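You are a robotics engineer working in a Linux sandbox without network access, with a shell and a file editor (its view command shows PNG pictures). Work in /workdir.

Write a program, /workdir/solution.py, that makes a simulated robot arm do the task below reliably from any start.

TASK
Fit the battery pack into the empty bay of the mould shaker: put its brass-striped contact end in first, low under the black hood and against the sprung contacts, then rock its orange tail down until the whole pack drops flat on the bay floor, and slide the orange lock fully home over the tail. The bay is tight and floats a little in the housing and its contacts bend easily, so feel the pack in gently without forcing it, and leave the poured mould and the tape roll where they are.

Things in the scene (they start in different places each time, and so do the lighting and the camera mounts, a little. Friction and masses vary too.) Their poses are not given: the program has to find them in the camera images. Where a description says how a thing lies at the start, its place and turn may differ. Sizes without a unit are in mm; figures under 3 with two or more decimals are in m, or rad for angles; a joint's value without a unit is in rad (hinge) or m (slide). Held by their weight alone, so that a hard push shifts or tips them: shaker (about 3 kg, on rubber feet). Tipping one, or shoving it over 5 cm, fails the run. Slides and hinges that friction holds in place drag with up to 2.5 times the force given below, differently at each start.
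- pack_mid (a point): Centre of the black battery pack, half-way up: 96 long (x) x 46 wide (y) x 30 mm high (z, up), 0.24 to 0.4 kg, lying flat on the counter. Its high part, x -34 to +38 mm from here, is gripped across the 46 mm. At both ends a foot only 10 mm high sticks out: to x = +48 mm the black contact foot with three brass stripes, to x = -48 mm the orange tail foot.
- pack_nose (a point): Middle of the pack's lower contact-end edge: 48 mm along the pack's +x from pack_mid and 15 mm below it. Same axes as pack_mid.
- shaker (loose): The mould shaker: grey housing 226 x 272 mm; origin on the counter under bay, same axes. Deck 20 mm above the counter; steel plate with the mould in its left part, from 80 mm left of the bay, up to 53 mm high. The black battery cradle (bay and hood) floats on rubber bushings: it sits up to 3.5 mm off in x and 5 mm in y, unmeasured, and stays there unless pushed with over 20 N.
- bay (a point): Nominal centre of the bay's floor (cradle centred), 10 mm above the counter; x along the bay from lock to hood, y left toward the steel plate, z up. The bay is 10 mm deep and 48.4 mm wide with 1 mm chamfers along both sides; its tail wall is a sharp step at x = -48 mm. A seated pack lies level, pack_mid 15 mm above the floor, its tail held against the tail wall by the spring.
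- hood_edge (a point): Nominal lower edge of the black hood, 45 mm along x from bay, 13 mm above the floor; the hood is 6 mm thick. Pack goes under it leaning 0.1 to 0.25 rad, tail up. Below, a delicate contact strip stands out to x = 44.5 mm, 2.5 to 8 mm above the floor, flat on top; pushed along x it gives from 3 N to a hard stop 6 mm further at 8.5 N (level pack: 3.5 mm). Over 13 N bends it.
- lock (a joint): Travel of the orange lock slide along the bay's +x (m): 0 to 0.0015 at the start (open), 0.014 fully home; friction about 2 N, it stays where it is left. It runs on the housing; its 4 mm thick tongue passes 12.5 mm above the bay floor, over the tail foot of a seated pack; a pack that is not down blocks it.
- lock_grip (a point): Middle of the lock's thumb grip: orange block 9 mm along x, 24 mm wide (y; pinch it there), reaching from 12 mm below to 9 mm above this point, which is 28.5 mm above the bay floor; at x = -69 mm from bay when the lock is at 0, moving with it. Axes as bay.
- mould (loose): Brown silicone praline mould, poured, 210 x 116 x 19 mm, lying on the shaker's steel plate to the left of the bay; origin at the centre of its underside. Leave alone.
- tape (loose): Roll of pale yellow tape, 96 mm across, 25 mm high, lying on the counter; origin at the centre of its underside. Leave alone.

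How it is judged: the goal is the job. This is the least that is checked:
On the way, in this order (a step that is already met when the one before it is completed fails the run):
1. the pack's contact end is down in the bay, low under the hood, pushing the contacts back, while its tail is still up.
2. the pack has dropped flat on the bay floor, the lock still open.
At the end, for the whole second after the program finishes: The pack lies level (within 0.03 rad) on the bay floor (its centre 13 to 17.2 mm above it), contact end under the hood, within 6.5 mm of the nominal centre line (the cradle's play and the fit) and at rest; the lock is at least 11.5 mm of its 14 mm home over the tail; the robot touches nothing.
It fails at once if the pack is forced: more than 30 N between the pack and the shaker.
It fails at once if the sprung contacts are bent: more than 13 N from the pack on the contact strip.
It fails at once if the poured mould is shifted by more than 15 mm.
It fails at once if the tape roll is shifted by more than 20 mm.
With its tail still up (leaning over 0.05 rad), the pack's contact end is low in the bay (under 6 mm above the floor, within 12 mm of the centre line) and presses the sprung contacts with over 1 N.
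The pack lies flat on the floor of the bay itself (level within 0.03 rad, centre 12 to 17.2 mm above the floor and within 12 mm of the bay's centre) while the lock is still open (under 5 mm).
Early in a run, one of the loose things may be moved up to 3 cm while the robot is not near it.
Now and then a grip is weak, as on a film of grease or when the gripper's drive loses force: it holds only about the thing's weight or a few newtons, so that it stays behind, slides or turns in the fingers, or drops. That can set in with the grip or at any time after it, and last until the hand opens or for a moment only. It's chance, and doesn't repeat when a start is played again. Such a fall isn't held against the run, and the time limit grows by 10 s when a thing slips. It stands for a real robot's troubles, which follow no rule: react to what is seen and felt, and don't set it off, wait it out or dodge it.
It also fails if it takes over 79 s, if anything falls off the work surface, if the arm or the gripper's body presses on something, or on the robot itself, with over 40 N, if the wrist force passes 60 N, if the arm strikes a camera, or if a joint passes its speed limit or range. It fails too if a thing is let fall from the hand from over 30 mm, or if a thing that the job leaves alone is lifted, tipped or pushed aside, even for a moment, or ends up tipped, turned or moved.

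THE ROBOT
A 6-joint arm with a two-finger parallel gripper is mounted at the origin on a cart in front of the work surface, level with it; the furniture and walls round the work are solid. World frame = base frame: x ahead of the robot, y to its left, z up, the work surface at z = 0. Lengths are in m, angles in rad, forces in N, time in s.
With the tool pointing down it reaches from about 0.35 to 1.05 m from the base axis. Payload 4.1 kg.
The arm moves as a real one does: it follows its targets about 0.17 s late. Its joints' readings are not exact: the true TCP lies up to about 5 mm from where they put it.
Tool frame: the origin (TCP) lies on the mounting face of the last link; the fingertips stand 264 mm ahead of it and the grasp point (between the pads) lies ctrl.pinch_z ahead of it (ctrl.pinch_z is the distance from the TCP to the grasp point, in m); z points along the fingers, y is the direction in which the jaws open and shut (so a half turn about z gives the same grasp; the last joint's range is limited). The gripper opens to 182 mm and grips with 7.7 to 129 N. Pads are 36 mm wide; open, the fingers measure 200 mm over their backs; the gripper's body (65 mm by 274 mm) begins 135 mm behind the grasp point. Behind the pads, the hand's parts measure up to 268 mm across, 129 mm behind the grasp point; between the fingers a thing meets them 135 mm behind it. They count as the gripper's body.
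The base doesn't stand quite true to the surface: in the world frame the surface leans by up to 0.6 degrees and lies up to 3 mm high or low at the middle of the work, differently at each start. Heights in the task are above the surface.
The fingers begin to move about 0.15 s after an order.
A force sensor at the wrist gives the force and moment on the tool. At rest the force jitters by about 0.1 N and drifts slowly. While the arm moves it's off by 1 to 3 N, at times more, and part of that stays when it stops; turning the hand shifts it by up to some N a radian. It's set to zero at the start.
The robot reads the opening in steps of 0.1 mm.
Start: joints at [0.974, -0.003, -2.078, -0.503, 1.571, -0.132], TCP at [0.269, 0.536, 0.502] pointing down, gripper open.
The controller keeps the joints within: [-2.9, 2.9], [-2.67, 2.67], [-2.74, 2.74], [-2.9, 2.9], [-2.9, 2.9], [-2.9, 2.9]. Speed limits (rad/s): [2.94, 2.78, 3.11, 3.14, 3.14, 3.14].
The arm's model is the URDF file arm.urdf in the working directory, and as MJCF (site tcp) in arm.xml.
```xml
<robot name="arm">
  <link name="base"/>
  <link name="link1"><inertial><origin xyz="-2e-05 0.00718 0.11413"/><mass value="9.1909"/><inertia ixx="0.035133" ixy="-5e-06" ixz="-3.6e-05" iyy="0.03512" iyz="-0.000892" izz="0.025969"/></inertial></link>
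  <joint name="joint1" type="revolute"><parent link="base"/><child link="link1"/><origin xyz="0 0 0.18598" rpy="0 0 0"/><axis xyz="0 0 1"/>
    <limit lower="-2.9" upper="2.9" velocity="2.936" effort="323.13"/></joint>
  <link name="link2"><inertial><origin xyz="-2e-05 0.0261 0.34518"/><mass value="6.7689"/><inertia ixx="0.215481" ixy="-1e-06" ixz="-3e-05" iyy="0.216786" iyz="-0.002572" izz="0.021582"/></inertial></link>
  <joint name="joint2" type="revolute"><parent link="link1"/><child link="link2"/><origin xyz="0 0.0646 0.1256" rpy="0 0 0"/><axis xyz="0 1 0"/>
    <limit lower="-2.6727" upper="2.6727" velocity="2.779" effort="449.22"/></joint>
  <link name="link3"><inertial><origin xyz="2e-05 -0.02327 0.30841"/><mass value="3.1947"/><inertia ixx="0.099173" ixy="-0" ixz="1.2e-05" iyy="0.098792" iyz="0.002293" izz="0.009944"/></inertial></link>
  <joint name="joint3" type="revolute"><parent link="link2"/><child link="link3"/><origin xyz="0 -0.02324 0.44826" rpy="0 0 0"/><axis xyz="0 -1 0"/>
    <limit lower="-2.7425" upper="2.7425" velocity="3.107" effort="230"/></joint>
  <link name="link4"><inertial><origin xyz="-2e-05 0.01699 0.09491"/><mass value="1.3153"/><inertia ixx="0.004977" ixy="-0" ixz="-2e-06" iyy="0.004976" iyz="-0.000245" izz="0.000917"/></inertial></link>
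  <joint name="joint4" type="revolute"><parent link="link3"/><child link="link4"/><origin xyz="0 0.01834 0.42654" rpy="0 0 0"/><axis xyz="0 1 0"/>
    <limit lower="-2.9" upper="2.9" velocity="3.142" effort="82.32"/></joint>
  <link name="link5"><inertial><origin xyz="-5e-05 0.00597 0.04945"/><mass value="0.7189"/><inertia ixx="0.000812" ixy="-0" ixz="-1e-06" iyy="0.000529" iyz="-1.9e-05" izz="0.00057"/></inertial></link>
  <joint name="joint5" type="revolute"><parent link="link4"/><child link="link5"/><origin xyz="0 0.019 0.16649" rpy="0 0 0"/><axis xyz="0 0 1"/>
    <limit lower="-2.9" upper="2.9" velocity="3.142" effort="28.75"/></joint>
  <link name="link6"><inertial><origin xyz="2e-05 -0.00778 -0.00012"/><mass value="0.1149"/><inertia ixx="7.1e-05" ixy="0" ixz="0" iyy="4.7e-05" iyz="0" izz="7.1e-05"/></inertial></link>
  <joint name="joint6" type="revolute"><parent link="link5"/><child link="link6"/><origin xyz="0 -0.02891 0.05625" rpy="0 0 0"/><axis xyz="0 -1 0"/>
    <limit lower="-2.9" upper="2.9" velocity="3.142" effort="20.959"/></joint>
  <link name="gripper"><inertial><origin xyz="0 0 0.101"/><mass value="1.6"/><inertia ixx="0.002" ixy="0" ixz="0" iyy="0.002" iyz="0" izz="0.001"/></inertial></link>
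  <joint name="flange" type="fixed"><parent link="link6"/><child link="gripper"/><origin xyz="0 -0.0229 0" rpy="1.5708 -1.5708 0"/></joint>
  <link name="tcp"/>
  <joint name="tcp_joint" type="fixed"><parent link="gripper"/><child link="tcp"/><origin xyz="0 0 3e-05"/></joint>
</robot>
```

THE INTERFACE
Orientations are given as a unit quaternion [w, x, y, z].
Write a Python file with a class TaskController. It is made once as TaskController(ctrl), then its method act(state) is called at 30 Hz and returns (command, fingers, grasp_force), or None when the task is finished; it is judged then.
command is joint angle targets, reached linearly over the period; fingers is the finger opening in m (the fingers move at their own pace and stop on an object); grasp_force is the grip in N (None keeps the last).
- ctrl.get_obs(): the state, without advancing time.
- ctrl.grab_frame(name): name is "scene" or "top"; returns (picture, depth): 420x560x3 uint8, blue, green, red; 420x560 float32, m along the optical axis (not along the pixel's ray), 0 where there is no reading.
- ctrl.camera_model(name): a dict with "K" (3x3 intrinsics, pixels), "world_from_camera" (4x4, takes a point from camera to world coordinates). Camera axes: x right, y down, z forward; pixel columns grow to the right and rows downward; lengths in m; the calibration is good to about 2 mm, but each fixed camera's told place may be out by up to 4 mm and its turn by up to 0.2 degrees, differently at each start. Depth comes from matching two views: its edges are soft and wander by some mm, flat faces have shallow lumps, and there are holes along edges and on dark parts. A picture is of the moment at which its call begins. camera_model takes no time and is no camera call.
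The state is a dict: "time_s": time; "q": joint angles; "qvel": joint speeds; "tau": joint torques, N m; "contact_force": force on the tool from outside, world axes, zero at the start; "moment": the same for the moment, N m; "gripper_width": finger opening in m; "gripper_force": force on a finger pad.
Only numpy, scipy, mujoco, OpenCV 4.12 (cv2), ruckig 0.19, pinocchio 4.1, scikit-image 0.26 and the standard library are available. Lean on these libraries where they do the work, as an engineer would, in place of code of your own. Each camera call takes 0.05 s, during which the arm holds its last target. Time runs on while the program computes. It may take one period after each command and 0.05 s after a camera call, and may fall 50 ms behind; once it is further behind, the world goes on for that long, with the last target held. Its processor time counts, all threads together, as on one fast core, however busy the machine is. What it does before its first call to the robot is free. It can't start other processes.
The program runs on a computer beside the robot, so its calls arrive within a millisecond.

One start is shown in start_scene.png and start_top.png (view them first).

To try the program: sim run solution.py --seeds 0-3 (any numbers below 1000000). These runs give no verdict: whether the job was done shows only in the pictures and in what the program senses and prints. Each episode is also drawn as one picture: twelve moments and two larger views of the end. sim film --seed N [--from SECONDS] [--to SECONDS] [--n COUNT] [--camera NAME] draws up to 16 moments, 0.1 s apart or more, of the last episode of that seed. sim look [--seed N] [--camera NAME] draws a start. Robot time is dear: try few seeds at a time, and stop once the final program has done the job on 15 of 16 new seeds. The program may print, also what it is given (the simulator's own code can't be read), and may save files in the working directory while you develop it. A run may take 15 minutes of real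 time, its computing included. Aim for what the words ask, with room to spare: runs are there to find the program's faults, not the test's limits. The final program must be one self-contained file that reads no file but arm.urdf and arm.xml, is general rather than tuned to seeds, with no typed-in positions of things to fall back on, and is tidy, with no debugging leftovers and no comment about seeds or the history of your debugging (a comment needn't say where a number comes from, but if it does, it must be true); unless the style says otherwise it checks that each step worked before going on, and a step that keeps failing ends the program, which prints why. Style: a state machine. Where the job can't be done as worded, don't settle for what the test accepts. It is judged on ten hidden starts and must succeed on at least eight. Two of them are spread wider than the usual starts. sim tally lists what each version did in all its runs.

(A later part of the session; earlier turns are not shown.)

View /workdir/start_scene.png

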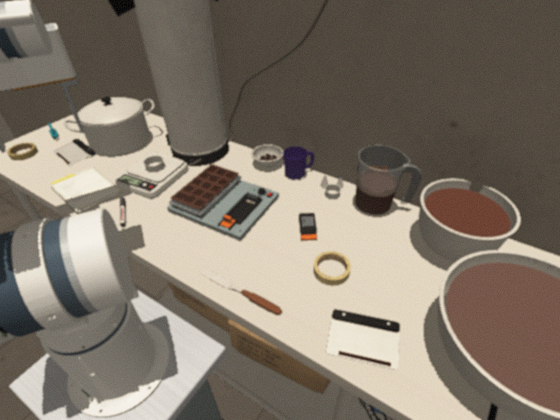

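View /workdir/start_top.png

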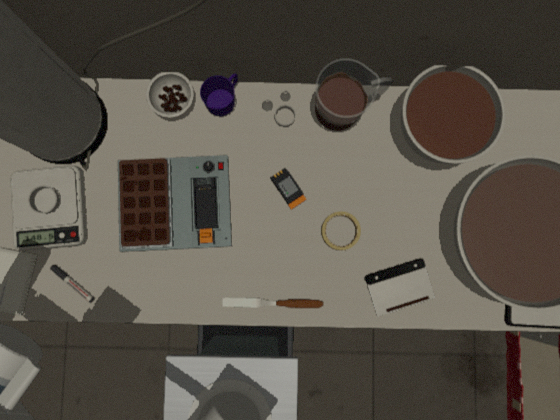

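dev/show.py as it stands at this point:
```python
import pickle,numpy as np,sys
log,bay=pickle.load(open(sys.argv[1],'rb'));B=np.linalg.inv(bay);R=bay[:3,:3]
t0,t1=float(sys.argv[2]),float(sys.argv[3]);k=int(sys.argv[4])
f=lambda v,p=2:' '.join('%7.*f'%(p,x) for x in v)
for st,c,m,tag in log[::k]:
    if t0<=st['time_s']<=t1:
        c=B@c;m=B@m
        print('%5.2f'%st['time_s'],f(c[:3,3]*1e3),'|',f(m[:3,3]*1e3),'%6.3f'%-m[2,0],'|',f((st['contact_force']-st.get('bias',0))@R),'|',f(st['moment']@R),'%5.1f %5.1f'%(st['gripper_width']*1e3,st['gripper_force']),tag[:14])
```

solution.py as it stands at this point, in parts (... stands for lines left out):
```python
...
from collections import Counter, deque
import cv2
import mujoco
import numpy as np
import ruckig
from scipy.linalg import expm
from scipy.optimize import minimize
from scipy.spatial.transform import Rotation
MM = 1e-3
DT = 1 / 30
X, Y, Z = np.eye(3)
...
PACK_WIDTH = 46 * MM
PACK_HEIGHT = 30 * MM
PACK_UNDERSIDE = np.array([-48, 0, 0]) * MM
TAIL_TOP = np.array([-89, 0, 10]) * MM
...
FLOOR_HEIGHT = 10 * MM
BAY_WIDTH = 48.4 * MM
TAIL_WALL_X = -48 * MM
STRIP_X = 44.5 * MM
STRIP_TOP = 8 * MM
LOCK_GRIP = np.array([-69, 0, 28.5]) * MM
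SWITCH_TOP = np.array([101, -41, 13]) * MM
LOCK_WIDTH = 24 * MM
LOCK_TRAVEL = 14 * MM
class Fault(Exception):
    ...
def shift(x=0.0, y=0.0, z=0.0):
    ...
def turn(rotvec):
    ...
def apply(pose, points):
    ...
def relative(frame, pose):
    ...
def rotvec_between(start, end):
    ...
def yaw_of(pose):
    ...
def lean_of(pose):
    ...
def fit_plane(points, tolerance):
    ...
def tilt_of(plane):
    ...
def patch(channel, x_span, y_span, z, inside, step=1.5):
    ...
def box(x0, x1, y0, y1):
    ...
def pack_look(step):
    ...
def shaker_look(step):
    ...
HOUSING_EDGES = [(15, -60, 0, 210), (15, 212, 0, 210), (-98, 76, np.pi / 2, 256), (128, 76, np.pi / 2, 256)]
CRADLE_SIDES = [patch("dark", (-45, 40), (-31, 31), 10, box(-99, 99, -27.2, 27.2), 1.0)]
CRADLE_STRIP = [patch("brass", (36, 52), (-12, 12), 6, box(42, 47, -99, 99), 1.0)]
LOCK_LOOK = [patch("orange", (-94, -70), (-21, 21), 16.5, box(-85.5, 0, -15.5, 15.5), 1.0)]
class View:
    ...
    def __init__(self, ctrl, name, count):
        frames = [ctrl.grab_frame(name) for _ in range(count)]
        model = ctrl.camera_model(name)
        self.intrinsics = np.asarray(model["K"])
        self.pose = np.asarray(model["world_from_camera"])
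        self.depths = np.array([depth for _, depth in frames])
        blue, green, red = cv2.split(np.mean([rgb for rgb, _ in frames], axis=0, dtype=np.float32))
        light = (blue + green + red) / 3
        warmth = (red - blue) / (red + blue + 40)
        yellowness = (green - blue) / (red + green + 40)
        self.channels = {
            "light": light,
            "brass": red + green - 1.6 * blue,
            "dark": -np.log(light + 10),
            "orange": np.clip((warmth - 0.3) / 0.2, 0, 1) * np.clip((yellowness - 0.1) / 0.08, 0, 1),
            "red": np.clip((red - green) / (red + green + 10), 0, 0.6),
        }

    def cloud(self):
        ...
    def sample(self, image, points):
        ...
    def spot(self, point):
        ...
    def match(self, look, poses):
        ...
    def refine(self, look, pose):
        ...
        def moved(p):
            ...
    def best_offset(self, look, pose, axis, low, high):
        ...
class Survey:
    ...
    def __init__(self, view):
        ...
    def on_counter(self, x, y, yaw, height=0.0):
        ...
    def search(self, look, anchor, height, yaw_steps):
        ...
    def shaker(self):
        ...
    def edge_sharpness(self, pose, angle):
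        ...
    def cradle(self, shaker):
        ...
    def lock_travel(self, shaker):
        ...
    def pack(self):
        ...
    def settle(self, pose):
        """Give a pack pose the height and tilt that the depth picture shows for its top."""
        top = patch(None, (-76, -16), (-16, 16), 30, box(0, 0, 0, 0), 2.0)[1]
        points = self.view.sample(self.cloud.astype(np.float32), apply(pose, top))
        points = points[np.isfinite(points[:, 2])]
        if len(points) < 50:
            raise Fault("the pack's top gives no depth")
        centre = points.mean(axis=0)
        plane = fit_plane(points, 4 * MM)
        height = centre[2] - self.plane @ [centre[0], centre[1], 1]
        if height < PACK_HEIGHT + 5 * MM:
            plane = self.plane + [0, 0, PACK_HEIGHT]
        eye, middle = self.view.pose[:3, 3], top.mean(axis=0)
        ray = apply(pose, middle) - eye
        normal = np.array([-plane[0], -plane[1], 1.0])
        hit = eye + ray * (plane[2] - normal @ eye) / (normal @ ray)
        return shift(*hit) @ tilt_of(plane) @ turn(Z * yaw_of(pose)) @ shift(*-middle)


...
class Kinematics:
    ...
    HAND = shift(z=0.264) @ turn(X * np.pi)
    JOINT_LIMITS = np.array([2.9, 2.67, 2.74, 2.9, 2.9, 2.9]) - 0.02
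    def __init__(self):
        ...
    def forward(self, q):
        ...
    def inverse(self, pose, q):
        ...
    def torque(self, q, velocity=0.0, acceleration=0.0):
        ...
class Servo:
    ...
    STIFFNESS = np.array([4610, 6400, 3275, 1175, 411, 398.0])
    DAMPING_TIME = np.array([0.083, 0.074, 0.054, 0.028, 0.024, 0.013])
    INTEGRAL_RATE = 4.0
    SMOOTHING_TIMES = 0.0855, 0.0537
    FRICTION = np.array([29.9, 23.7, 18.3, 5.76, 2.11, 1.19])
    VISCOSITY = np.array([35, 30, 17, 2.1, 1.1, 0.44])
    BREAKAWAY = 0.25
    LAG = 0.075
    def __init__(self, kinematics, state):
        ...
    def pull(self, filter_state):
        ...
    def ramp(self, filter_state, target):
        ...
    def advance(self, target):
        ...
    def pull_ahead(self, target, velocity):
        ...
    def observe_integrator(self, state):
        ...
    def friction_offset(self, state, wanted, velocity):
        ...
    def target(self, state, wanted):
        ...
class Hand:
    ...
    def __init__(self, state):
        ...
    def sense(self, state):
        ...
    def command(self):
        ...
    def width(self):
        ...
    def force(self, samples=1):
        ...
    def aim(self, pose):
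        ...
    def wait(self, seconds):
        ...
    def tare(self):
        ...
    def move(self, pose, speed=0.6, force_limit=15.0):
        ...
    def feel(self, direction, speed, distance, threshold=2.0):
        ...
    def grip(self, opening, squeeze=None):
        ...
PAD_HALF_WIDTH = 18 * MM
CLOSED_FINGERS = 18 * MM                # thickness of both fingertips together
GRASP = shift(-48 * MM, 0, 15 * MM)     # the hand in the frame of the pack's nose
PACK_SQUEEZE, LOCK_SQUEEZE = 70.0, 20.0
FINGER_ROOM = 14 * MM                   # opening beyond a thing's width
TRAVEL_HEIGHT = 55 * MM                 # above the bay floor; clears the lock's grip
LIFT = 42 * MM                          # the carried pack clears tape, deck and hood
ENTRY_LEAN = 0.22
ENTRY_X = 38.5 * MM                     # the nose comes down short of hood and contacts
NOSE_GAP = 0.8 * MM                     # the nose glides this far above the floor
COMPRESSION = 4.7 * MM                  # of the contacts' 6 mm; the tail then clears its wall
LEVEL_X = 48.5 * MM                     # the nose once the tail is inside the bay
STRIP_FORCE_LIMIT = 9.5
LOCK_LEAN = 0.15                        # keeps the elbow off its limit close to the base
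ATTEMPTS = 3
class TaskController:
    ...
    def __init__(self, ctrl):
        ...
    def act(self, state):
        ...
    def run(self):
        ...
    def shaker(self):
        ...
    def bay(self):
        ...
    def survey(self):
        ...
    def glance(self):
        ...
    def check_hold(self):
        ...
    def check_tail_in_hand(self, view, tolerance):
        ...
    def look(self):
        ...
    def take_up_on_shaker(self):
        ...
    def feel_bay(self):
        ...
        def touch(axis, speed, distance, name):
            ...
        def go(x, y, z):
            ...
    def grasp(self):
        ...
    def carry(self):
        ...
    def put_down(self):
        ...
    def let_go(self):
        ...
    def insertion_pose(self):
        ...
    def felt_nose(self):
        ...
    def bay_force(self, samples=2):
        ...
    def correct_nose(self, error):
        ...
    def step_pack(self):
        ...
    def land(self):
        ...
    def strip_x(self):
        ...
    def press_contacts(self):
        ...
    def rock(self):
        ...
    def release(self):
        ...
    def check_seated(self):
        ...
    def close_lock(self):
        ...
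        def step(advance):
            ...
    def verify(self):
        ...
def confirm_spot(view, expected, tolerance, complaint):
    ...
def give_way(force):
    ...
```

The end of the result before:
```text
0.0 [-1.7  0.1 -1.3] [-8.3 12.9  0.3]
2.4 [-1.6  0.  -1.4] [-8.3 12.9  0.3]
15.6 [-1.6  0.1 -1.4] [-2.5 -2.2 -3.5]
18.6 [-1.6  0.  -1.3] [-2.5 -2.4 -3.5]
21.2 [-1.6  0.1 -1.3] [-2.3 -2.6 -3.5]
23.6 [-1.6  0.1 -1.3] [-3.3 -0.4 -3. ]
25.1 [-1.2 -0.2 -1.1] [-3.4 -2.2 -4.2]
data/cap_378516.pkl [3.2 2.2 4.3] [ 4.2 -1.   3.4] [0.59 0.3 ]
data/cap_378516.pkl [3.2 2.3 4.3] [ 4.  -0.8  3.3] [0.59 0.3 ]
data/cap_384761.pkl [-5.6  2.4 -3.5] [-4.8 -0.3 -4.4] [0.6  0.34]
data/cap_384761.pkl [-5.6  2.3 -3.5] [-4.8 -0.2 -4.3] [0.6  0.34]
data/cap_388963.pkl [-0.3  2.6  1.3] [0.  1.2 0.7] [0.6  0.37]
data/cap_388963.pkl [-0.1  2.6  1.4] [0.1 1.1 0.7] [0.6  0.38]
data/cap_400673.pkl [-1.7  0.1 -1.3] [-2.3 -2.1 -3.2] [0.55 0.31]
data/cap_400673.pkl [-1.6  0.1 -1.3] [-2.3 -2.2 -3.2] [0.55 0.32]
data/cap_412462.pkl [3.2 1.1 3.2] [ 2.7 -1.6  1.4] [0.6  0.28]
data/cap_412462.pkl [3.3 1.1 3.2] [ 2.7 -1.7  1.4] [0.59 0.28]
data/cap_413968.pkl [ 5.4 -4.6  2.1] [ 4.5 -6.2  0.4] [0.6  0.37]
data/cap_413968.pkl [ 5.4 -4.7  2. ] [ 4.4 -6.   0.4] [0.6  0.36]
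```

```bash
cd /workdir; sim run dev/logged.py --seeds 1-4
```

```text
seed 1: ran (44.75 s, 0.47 s of it while the program computed)
  peaks (forces smoothed over 0.04 s; joint_speed as a share of its limit): {'wrist_N': 16.36, 'joint_speed': 0.55}
  printed:
       shaker [518.1 -46.8   7.1] 0.1844 lock -0.2
       spot [ 5.4 -4.6  2. ]
       spot [ 4.4 -6.1  0.3]
       spot [-0.1  0.1 -0. ]
       feel 5.0 [-0.  0. -1.] [0.23 0.65 1.73]
       feel 6.7 [-0.2  1.   0. ] [-0.19  7.71  5.1 ]
       feel 8.5 [ 0.2 -1.  -0. ] [  0.33 -23.06   5.54]
       feel 11.5 [-1.  -0.2  0. ] [-31.85  -7.73   5.16]
       spot [ 16.9 -11.7   8. ]
    14.2 s, grasp: the pack has moved
       pack in bay [ -52.9 -324.6   -9.9] [-0.     0.    -0.412]
       shaker [518.  -46.8   7.1] 0.1845 lock 0.0
       spot [ 5.4 -4.7  2. ]
       spot [ 4.5 -6.4  0.3]
       spot [-0.3  0.4 -0.1]
       spot [-0.6 -0.6 -0.8]
       spot [-1.3 -0.2 -1.2]
       spot [0.  0.1 0.1]
       correct [-0.   -0.   -0.75] y 0.00
       correct [1.41 0.   0.  ] y 0.00
       pack in bay [46.3 -0.8 -1.5] [ 0.003  0.047 -0.009]
       shaker [518.3 -47.3   7.1] 0.1849 lock 13.0
    The pack is seated and the lock is home.
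       feel_bay 0.0 [ 7  3 19] | grasp 12.8 [3 4 2] | look 14.2 [4 3 3] | grasp 17.5 [4 4 3] | carry 21.8 [2 2 5] | land 24.6 [2 1 5] | press_contacts 28.4 [6 1 1] | rock 30.4 [8 1 4] | release 34.0 [8 2 5] | close_lock 35.2 [12 15 14] | verify 40.3 [4 4 3] | end 43.1 [2 0 0] id 413968
       camerr [-0.4 -7.9  1.7] cradle [-0.8 -1.8]
seed 2: ran (44.13 s, 0.52 s of it while the program computed)
  peaks (forces smoothed over 0.04 s; joint_speed as a share of its limit): {'wrist_N': 15.07, 'joint_speed': 0.47}
  printed:
       shaker [524.6  -1.1  13.7] -0.1425 lock 0.6
       spot [-5.5  2.4 -3.4]
       spot [-4.8 -0.4 -4.4]
       spot [-0.1  0.1 -0. ]
       feel 5.7 [ 0.  0. -1.] [-0.23 -0.36 -4.37]
       feel 7.8 [0.1 1.  0. ] [ 0.04 11.67 -0.82]
       feel 9.8 [-0.1 -1.  -0. ] [ -0.26 -19.11  -1.02]
       feel 13.0 [-1.   0.1 -0. ] [-34.79  -3.58  -0.9 ]
       spot [7.  5.7 9.3]
    15.5 s, grasp: the pack has moved
       pack in bay [ 115.8 -128.3   -9.9] [-0.     0.    -0.159]
       shaker [524.8  -1.   13.8] -0.1426 lock 0.4
       spot [-5.6  2.3 -3.6]
       spot [-4.6 -0.4 -4.2]
       spot [-0.1 -0.1 -0.1]
       spot [-0.3  2.1  1. ]
       spot [-1.5 -3.  -3.1]
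       spot [-0.1 -0.1 -0.1]
       correct [-0.   -0.   -0.35] y 0.00
       correct [0.55 0.   0.  ] y 0.00
       pack in bay [46.4  0.7 -1.2] [ 0.022  0.055 -0.005]
       shaker [524.8  -0.9  13.7] -0.1425 lock 13.4
    The pack is seated and the lock is home.
       feel_bay 0.0 [ 8 10 17] | grasp 14.4 [2 3 1] | look 15.5 [3 4 3] | grasp 18.5 [3 3 4] | carry 22.4 [2 2 4] | land 24.6 [1 1 4] | press_contacts 28.2 [6 1 2] | rock 30.1 [8 2 3] | release 33.6 [7 1 5] | close_lock 34.8 [10  7  9] | verify 39.8 [2 4 3] | end 42.5 [2 1 1] id 384761
       camerr [-5.3 -3.  -4.4] cradle [ 0.2 -3.8]
seed 3: ran (44.46 s, 0.51 s of it while the program computed)
  peaks (forces smoothed over 0.04 s; joint_speed as a share of its limit): {'wrist_N': 17.91, 'joint_speed': 0.45}
  printed:
       shaker [558.6 -65.5   7.8] 0.047 lock 0.2
       spot [-0.1  2.6  1.4]
       spot [0.  1.1 0.7]
       spot [-0.1  0.1  0. ]
       feel 5.3 [ 0.  0. -1.] [-0.2   0.24 -0.35]
       feel 7.9 [-0.  1. -0.] [-0.05 15.7   3.1 ]
       feel 9.8 [ 0. -1.  0.] [ -0.53 -15.03   2.85]
       feel 12.8 [-1. -0. -0.] [-32.27   0.47   3.34]
       spot [ 13.9 -10.6   5.9]
    15.2 s, grasp: the pack has moved
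       pack in bay [  94.9 -143.1  -10. ] [ 0.     0.    -0.212]
       shaker [558.6 -65.4   7.9] 0.047 lock 0.4
       spot [-0.3  2.6  1.3]
       spot [0.1 1.  0.7]
       spot [-0.9  0.4 -0.6]
       spot [-1.4  0.  -1.3]
       spot [-1.3 -2.7 -2.8]
       spot [-0.3  0.7  0.1]
       correct [0.   0.   0.12] y 0.00
       correct [1.38 0.   0.  ] y 0.00
       pack in bay [47.8  4.7 -0.7] [0.117 0.023 0.037]
       shaker [558.6 -65.6   7.8] 0.0478 lock 13.6
    The pack is seated and the lock is home.
       feel_bay 0.0 [ 9  9 18] | grasp 14.2 [1 3 1] | look 15.2 [3 4 3] | grasp 18.3 [4 3 2] | carry 22.4 [2 3 4] | land 24.6 [1 1 3] | press_contacts 28.0 [6 2 1] | rock 30.1 [7 2 4] | release 33.8 [7 2 8] | close_lock 35.0 [11 16 11] | verify 40.0 [3 6 3] | end 42.8 [0 0 1] id 388963
       camerr [-2.3  0.2 -0.4] cradle [ 1.8 -1.8]
seed 4: ran (43.62 s, 0.53 s of it while the program computed)
  peaks (forces smoothed over 0.04 s; joint_speed as a share of its limit): {'wrist_N': 16.93, 'joint_speed': 0.53}
  printed:
       shaker [511.2 -64.7   9.9] -0.1495 lock 2.0
       spot [3.2 1.1 3.2]
       spot [ 2.7 -1.7  1.4]
       spot [-0. -0. -0.]
       feel 5.1 [-0. -0. -1.] [0.27 0.41 2.06]
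       feel 7.3 [ 0.1  1.  -0. ] [ 0.6  12.11  5.95]
       feel 9.2 [-0.1 -1.   0. ] [  0.04 -18.79   5.46]
       feel 11.7 [-1.   0.1  0. ] [-27.74  -3.06   5.63]
       spot [13.4 -9.9  5.9]
    14.2 s, grasp: the pack has moved
       pack in bay [  42.1 -197.6  -10. ] [-0.    -0.     0.393]
       shaker [511.1 -64.6   9.9] -0.1495 lock 2.2
       spot [3.3 1.1 3.3]
       spot [ 2.9 -1.7  1.5]
       spot [-0.5  0.3 -0.2]
       spot [-0.8  0.3 -0.5]
       spot [-2.  -1.5 -2.5]
       spot [-0.1  0.1 -0. ]
       correct [-0.   -0.   -0.14] y 0.00
       correct [1.06 0.   0.  ] y 0.00
       pack in bay [47.4 -2.7 -1.3] [-0.049  0.024 -0.02 ]
       shaker [511.3 -64.6  10. ] -0.1492 lock 14.4
    The pack is seated and the lock is home.
       feel_bay 0.0 [10  9 17] | grasp 13.1 [2 4 2] | look 14.2 [3 7 2] | grasp 17.4 [3 4 2] | carry 21.6 [2 4 5] | land 24.0 [1 2 4] | press_contacts 27.5 [6 1 1] | rock 29.5 [7 2 3] | release 33.0 [6 2 5] | close_lock 34.2 [ 8 15  8] | verify 39.3 [3 4 3] | end 42.0 [0 2 0] id 412462
       camerr [ 1.8 -3.6  2. ] cradle [-1.2  1.8]
seed 1 drawn, picture: /workdir/pics/film_13_1.png
seed 2 drawn, picture: /workdir/pics/film_13_2.png
seed 3 drawn, picture: /workdir/pics/film_13_3.png
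seed 4 drawn, picture: /workdir/pics/film_13_4.png
4 run
```

```bash
cd /workdir; python dev/show.py data/run_388963.pkl 36.8 40.1 2 | cut -c1-140; cat > dev/ts2.py <<'E'
import pickle,glob
src=open('solution.py').read()
class C:
    def __init__(s,fr,m):s.fr=list(fr);s.m=m
    def grab_frame(s,n):return s.fr.pop(0)
    def camera_model(s,n):return s.m[n]
R=[]
for f in sorted(glob.glob('data/fr_*')):
    fr,m=pickle.load(open(f,'rb'));log,bay=pickle.load(open(f.replace('fr_','run_'),'rb'));G={}
    for n,t,x in fr:G.setdefault(n,{}).setdefault(round(t,1),[]).append(x)
    R.append((G,m,log))
for c in (10,60,150,400):
  exec(src.replace('(red + green + 10), 0, 0.6)','(red + green + %d)*%f, 0, 0.6)'%(c,(300+c)/310)));out=[]
  for G,m,log in R:
    tops=list(G['top'].values());sc=list(G['scene'].items())
    p=Survey(View(C(tops[1],m),'top',3)).pack();tl=apply(p,TAIL_TOP);s0=View(C(sc[3][1],m),'scene',2).spot(tl)
    g=[l for l in log if l[3]=='carry'][0];t0=apply(g[2]@np.linalg.inv(GRASP),TAIL_TOP);e=[View(C(sc[4][1],m),'scene',2).spot(s0)-s0]
    for t,x in sc[5:7]:
        t1=apply(min(log,key=lambda l:abs(l[0]['time_s']-t+.05))[2]@np.linalg.inv(GRASP),TAIL_TOP)+s0-t0;e.append(View(C(x,m),'scene',2).spot(t1)-t1)
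    out.append((np.array(e)@m['scene']['world_from_camera'][:3,:2]*1e3).round(1).ravel())
  print(c);print(np.array(out))
for win in ('(-76, -16), (-16, 16)','(-72, -20), (-13, 13)','(-70, -22), (-10, 10)'):
  exec(src.replace('(-76, -16), (-16, 16)',win).replace('if height < PACK_HEIGHT + 5 * MM','if False'));print(win)
  for G,m,log in R:
    o=[]
    for x in G['top'].values():
        sv=Survey(View(C(x,m),'top',3));sh=sv.shaker();p=relative(sh,sv.pack());o+=[round(lean_of(p),3),round(p[2,1],3),round(apply(p,PACK_UNDERSIDE)[2]*1e3,1)]
    cr=relative(sh@relative(sh,sv.cradle(sh)),sh@p)
    print(np.array(o),(apply(cr,np.array([-48,0,30])*MM)*1e3).round(1))
E
python dev/ts2.py
```

```text
36.86  -78.42    2.03   24.53 |  -78.43    2.00   24.53  0.149 |    0.28   -0.10    0.06 |    0.00   -0.25   -0.00  37.9   0.0 close_lock
36.92  -78.42    2.03   24.53 |  -78.43    2.00   24.52  0.149 |    0.05    0.07   -0.03 |    0.01   -0.24   -0.00  37.9   0.0 close_lock
36.99  -78.42    2.03   24.53 |  -78.43    2.00   24.52  0.149 |    0.28   -0.30   -0.06 |    0.00   -0.25   -0.01  37.8   0.0 close_lock
37.06  -78.42    2.03   24.53 |  -78.43    2.00   24.53  0.149 |    0.32   -0.05    0.04 |    0.00   -0.25   -0.01  36.6   0.0 close_lock
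37.12  -78.42    2.03   24.53 |  -78.43    2.00   24.53  0.149 |    0.18    0.00    0.06 |    0.01   -0.25   -0.00  34.9   0.0 close_lock
37.19  -78.42    2.03   24.53 |  -78.43    2.00   24.53  0.149 |    0.09    0.07   -0.02 |    0.00   -0.25   -0.01  33.3   0.0 close_lock
37.26  -78.42    2.03   24.53 |  -78.43    2.00   24.53  0.149 |    0.37   -0.01   -0.07 |   -0.01   -0.25    0.00  31.6   0.0 close_lock
37.33  -78.42    2.03   24.53 |  -78.43    2.00   24.53  0.149 |    0.06   -0.18    0.04 |   -0.01   -0.24   -0.00  30.0   0.0 close_lock
37.39  -78.42    2.03   24.53 |  -78.43    2.00   24.53  0.149 |    0.40    0.07   -0.02 |    0.00   -0.25    0.00  28.4   0.0 close_lock
37.46  -78.42    2.03   24.53 |  -78.43    2.00   24.53  0.149 |    0.12   -0.08    0.21 |    0.01   -0.25   -0.00  26.7   0.0 close_lock
37.52  -78.42    2.17   24.53 |  -78.42    2.23   24.49  0.149 |   -2.17    9.15    3.80 |    2.61    0.62   -0.28  25.1   4.7 close_lock
37.59  -78.42    2.51   24.53 |  -78.35    2.44   24.48  0.149 |   -0.61   13.54    3.50 |    3.93    0.15   -0.44  23.7  20.1 close_lock
37.66  -78.42    2.84   24.53 |  -78.34    2.43   24.49  0.149 |   -0.11   13.00    3.43 |    3.75   -0.03   -0.42  23.7  20.0 close_lock
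37.73  -78.42    3.17   24.53 |  -78.35    2.44   24.48  0.149 |   -0.55   12.74    3.24 |    3.70   -0.01   -0.40  23.7  20.0 close_lock
37.79  -78.42    3.45   24.53 |  -78.31    2.69   24.51  0.149 |   -2.69    1.06    3.20 |    0.27    0.66   -0.10  23.7  20.0 close_lock
37.86  -78.42    3.45   24.53 |  -78.33    2.75   24.54  0.150 |   -1.14   -1.80    0.94 |   -0.40    0.07   -0.04  23.7  20.0 close_lock
37.92  -78.42    3.18   24.53 |  -78.31    2.89   24.57  0.150 |   -1.92   -8.67    0.48 |   -2.48    0.34    0.14  23.7  20.0 close_lock
37.99  -77.62    2.85   24.53 |  -78.32    2.86   24.56  0.150 |   -1.38   -6.61    0.81 |   -1.97    0.26    0.10  23.7  20.0 close_lock
38.06  -76.82    2.79   24.53 |  -78.25    2.70   24.50  0.149 |   -4.70    0.36    3.84 |    0.08    0.97   -0.09  23.7  20.0 close_lock
38.12  -76.02    2.82   24.53 |  -77.25    2.63   24.45  0.150 |   -3.10    3.22    5.91 |    0.82    0.93   -0.17  23.7  20.0 close_lock
38.19  -75.22    2.99   24.53 |  -76.51    2.65   24.45  0.150 |   -3.53    1.84    6.70 |    0.61    0.94   -0.11  23.7  20.0 close_lock
38.26  -74.42    2.95   24.53 |  -75.86    2.71   24.54  0.150 |   -3.67   -1.65    2.01 |   -0.38    0.79   -0.05  23.7  20.0 close_lock
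38.33  -73.62    2.89   24.53 |  -75.02    2.71   24.47  0.151 |   -3.97   -2.14    6.74 |   -0.60    1.00   -0.04  23.7  20.0 close_lock
38.39  -72.82    2.89   24.53 |  -73.82    2.66   24.53  0.150 |   -3.13   -0.19    3.44 |   -0.09    0.79   -0.08  23.7  20.0 close_lock
38.46  -72.02    2.89   24.53 |  -73.05    2.65   24.51  0.150 |   -3.76    0.02    4.06 |   -0.08    0.88   -0.06  23.7  20.0 close_lock
38.52  -71.22    2.89   24.53 |  -72.11    2.60   24.50  0.149 |   -2.98    1.35    5.35 |    0.50    0.83   -0.12  23.7  20.0 close_lock
38.59  -70.42    2.89   24.53 |  -71.47    2.67   24.50  0.150 |   -3.13   -1.77    4.20 |   -0.47    0.85   -0.02  23.7  20.0 close_lock
38.66  -69.62    2.76   24.53 |  -70.70    2.68   24.57  0.149 |   -3.49   -3.01    0.92 |   -0.79    0.77   -0.00  23.7  20.0 close_lock
38.73  -68.82    2.65   24.53 |  -69.95    2.65   24.49  0.150 |   -3.36   -2.18    5.40 |   -0.60    0.92   -0.03  23.7  20.0 close_lock
38.79  -68.02    2.64   24.53 |  -68.91    2.58   24.54  0.149 |   -3.61    1.05    2.75 |    0.35    0.78   -0.11  23.7  20.0 close_lock
38.86  -67.75    2.64   24.53 |  -68.13    2.58   24.51  0.149 |   -3.54    0.09    4.49 |    0.10    0.86   -0.09  23.7  20.0 close_lock
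38.92  -67.49    2.64   24.53 |  -67.62    2.58   24.53  0.149 |   -3.58   -0.32    3.20 |   -0.08    0.78   -0.08  23.7  20.0 close_lock
38.99  -67.22    2.64   24.53 |  -67.49    2.59   24.53  0.149 |   -3.63   -0.52    3.18 |   -0.15    0.82   -0.08  23.7  20.0 close_lock
39.06  -66.95    2.64   24.53 |  -67.21    2.58   24.53  0.149 |   -2.98   -0.55    3.28 |   -0.16    0.75   -0.08  23.7  20.0 close_lock
39.12  -66.69    2.64   24.53 |  -67.03    2.58   24.52  0.150 |   -3.16   -0.77    4.16 |   -0.23    0.84   -0.06  23.7  20.0 close_lock
39.19  -66.42    2.64   24.53 |  -66.72    2.58   24.54  0.149 |   -3.53   -0.31    3.16 |   -0.08    0.80   -0.07  23.7  20.0 close_lock
39.26  -66.15    2.64   24.53 |  -66.45    2.58   24.54  0.149 |   -3.04   -0.17    3.12 |   -0.07    0.80   -0.07  23.7  20.0 close_lock
39.33  -65.89    2.64   24.53 |  -66.15    2.57   24.55  0.149 |   -3.24    0.04    2.47 |   -0.04    0.78   -0.07  23.7  20.0 close_lock
39.39  -65.62    2.64   24.53 |  -66.03    2.58   24.48  0.150 |   -3.58   -0.86    6.09 |   -0.28    0.92   -0.06  23.7  20.0 close_lock
39.46  -65.35    2.64   24.53 |  -65.67    2.55   24.55  0.150 |   -3.25   -0.01    2.29 |   -0.03    0.77   -0.07  23.7  20.0 close_lock
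39.52  -65.09    2.64   24.53 |  -65.41    2.55   24.53  0.150 |   -3.64   -0.28    3.43 |   -0.11    0.81   -0.07  23.7  20.0 close_lock
39.59  -65.24    2.64   24.53 |  -65.24    2.54   24.49  0.150 |   -9.20    0.21    7.93 |    0.03    2.59   -0.09  23.7  20.0 close_lock
39.66  -65.24    2.64   24.53 |  -65.22    2.55   24.44  0.150 |  -11.24   -0.07   11.17 |   -0.05    3.23   -0.09  23.7  20.0 close_lock
39.73  -65.24    2.64   24.53 |  -65.22    2.54   24.44  0.150 |  -11.21   -0.18   11.31 |   -0.07    3.21   -0.09  23.7  20.0 close_lock
39.79  -65.24    2.64   24.53 |  -65.13    2.63   24.45  0.149 |   -0.12    0.27   -0.34 |    0.05   -0.26   -0.01  29.2   0.0 close_lock
39.86  -65.24    2.64   24.53 |  -65.12    2.61   24.47  0.149 |   -0.14   -0.17    0.25 |   -0.00   -0.26   -0.00  35.9   0.0 close_lock
39.92  -65.24    2.64   24.53 |  -65.12    2.61   24.47  0.149 |   -0.16    0.01    0.51 |    0.00   -0.26   -0.00  37.4   0.0 close_lock
39.99  -65.24    2.64   24.72 |  -65.12    2.61   24.46  0.149 |   -0.18   -0.05    0.17 |    0.00   -0.24   -0.01  37.8   0.0 verify
40.06  -65.23    2.64   26.01 |  -65.12    2.61   24.49  0.149 |   -0.28   -0.03   -0.45 |   -0.00   -0.24   -0.00  37.9   0.0 verify
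10
[[  0.1   0.2  -2.5  -1.2   0.3   3. ]
 [ -0.8   0.8  -0.9   1.7 -20.3  12.4]
 [  0.2  -0.   -1.9  -0.4  -0.4   1.3]
 [ -0.5   0.3  -0.9   0.4   0.    5.5]
 [ -0.5   0.1  -0.    1.   -0.7   3.8]]
60
[[ -0.    0.1  -2.3  -1.1  -0.1   2.4]
 [ -0.6   1.2  -0.5   2.1 -20.6  11.6]
 [  0.   -0.   -2.   -0.5  -0.8   1. ]
 [ -0.5   0.4  -0.7   0.5  -0.3   5.4]
 [ -0.3   0.3   0.1   1.1  -0.7   3.4]]
150
[[  0.1   0.   -2.   -1.   -0.2   1.9]
 [  0.1   1.6   0.1   2.3 -20.5  11.2]
 [  0.   -0.1  -2.2  -0.6  -1.1   0.6]
 [ -0.4   0.5  -0.6   0.5  -0.6   5.1]
 [ -0.5   0.3  -0.1   1.   -1.1   2.9]]
400
[[ -0.    0.   -1.9  -0.9  -0.4   1.5]
 [  1.5   2.5   1.6   3.1 -20.2  11.2]
 [ -0.2  -0.2  -2.5  -0.9  -1.4   0.2]
 [ -0.4   0.4  -0.6   0.4  -1.    4.8]
 [ -0.6   0.3  -0.1   1.1  -1.2   2.5]]
(-76, -16), (-16, 16)
[-8.00e-03  8.00e-03 -1.08e+01 -2.80e-02 -3.10e-02 -1.11e+01  5.50e-02
  2.20e-02  1.40e+00] [ 1.7  1.9 31.4]
[ 4.10e-02  2.30e-02 -1.03e+01 -7.00e-03 -3.50e-02 -1.06e+01  2.00e-02
  1.17e-01  3.00e-01] [ 1.  -0.8 30.1]
[  0.07    0.035 -10.4     0.026  -0.013 -12.      0.037  -0.033   0.8  ] [ 2.2  2.  30.7]
[-3.8e-02 -3.0e-03 -9.2e+00  2.8e-02  8.4e-02 -8.9e+00  2.3e-02 -4.9e-02
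 -2.0e-01] [ 1.7  0.2 29.7]
[ 1.60e-02  2.20e-02 -1.01e+01  2.50e-02 -2.50e-02 -1.03e+01  4.70e-02
  3.00e-03  8.00e-01] [ 1.4 -1.2 30.8]
(-72, -20), (-13, 13)
[ 1.00e-03  1.50e-02 -1.05e+01 -3.00e-02 -2.00e-02 -1.08e+01  5.40e-02
  2.80e-02  1.70e+00] [ 1.7  1.9 31.7]
[  0.041   0.039  -9.9    -0.031  -0.026 -10.4     0.013   0.129   0.4  ] [ 1.  -0.8 30.1]
[  0.063   0.039 -10.3     0.016  -0.014 -11.8     0.034  -0.037   1.3  ] [ 1.9  2.2 31.2]
[-0.055 -0.03  -8.8    0.027  0.088 -8.6    0.015 -0.052 -0.1  ] [ 1.6  0.2 29.8]
[ 1.70e-02  2.60e-02 -1.02e+01  9.00e-03 -4.50e-02 -1.02e+01  5.80e-02
 -9.00e-03  1.00e+00] [ 1.4 -1.2 31. ]
(-70, -22), (-10, 10)
[ 9.00e-03  9.00e-03 -1.04e+01 -2.80e-02 -9.00e-03 -1.07e+01  5.50e-02
  3.60e-02  1.80e+00] [ 1.6  1.8 31.8]
[ 4.40e-02  2.80e-02 -9.80e+00 -3.80e-02 -1.00e-02 -1.04e+01  1.60e-02
  1.59e-01  4.00e-01] [ 1. -1. 30.]
[ 6.50e-02  6.70e-02 -1.02e+01  1.70e-02  6.00e-03 -1.17e+01  3.70e-02
 -3.30e-02  1.50e+00] [ 2.1  2.1 31.5]
[-5.5e-02 -1.8e-02 -8.8e+00  2.7e-02  6.6e-02 -8.5e+00  6.0e-03 -6.7e-02
 -1.0e-01] [ 1.6  0.2 29.8]
[  0.013   0.033 -10.1     0.011  -0.041 -10.2     0.06   -0.024   1.1  ] [ 1.5 -1.  31. ]
```

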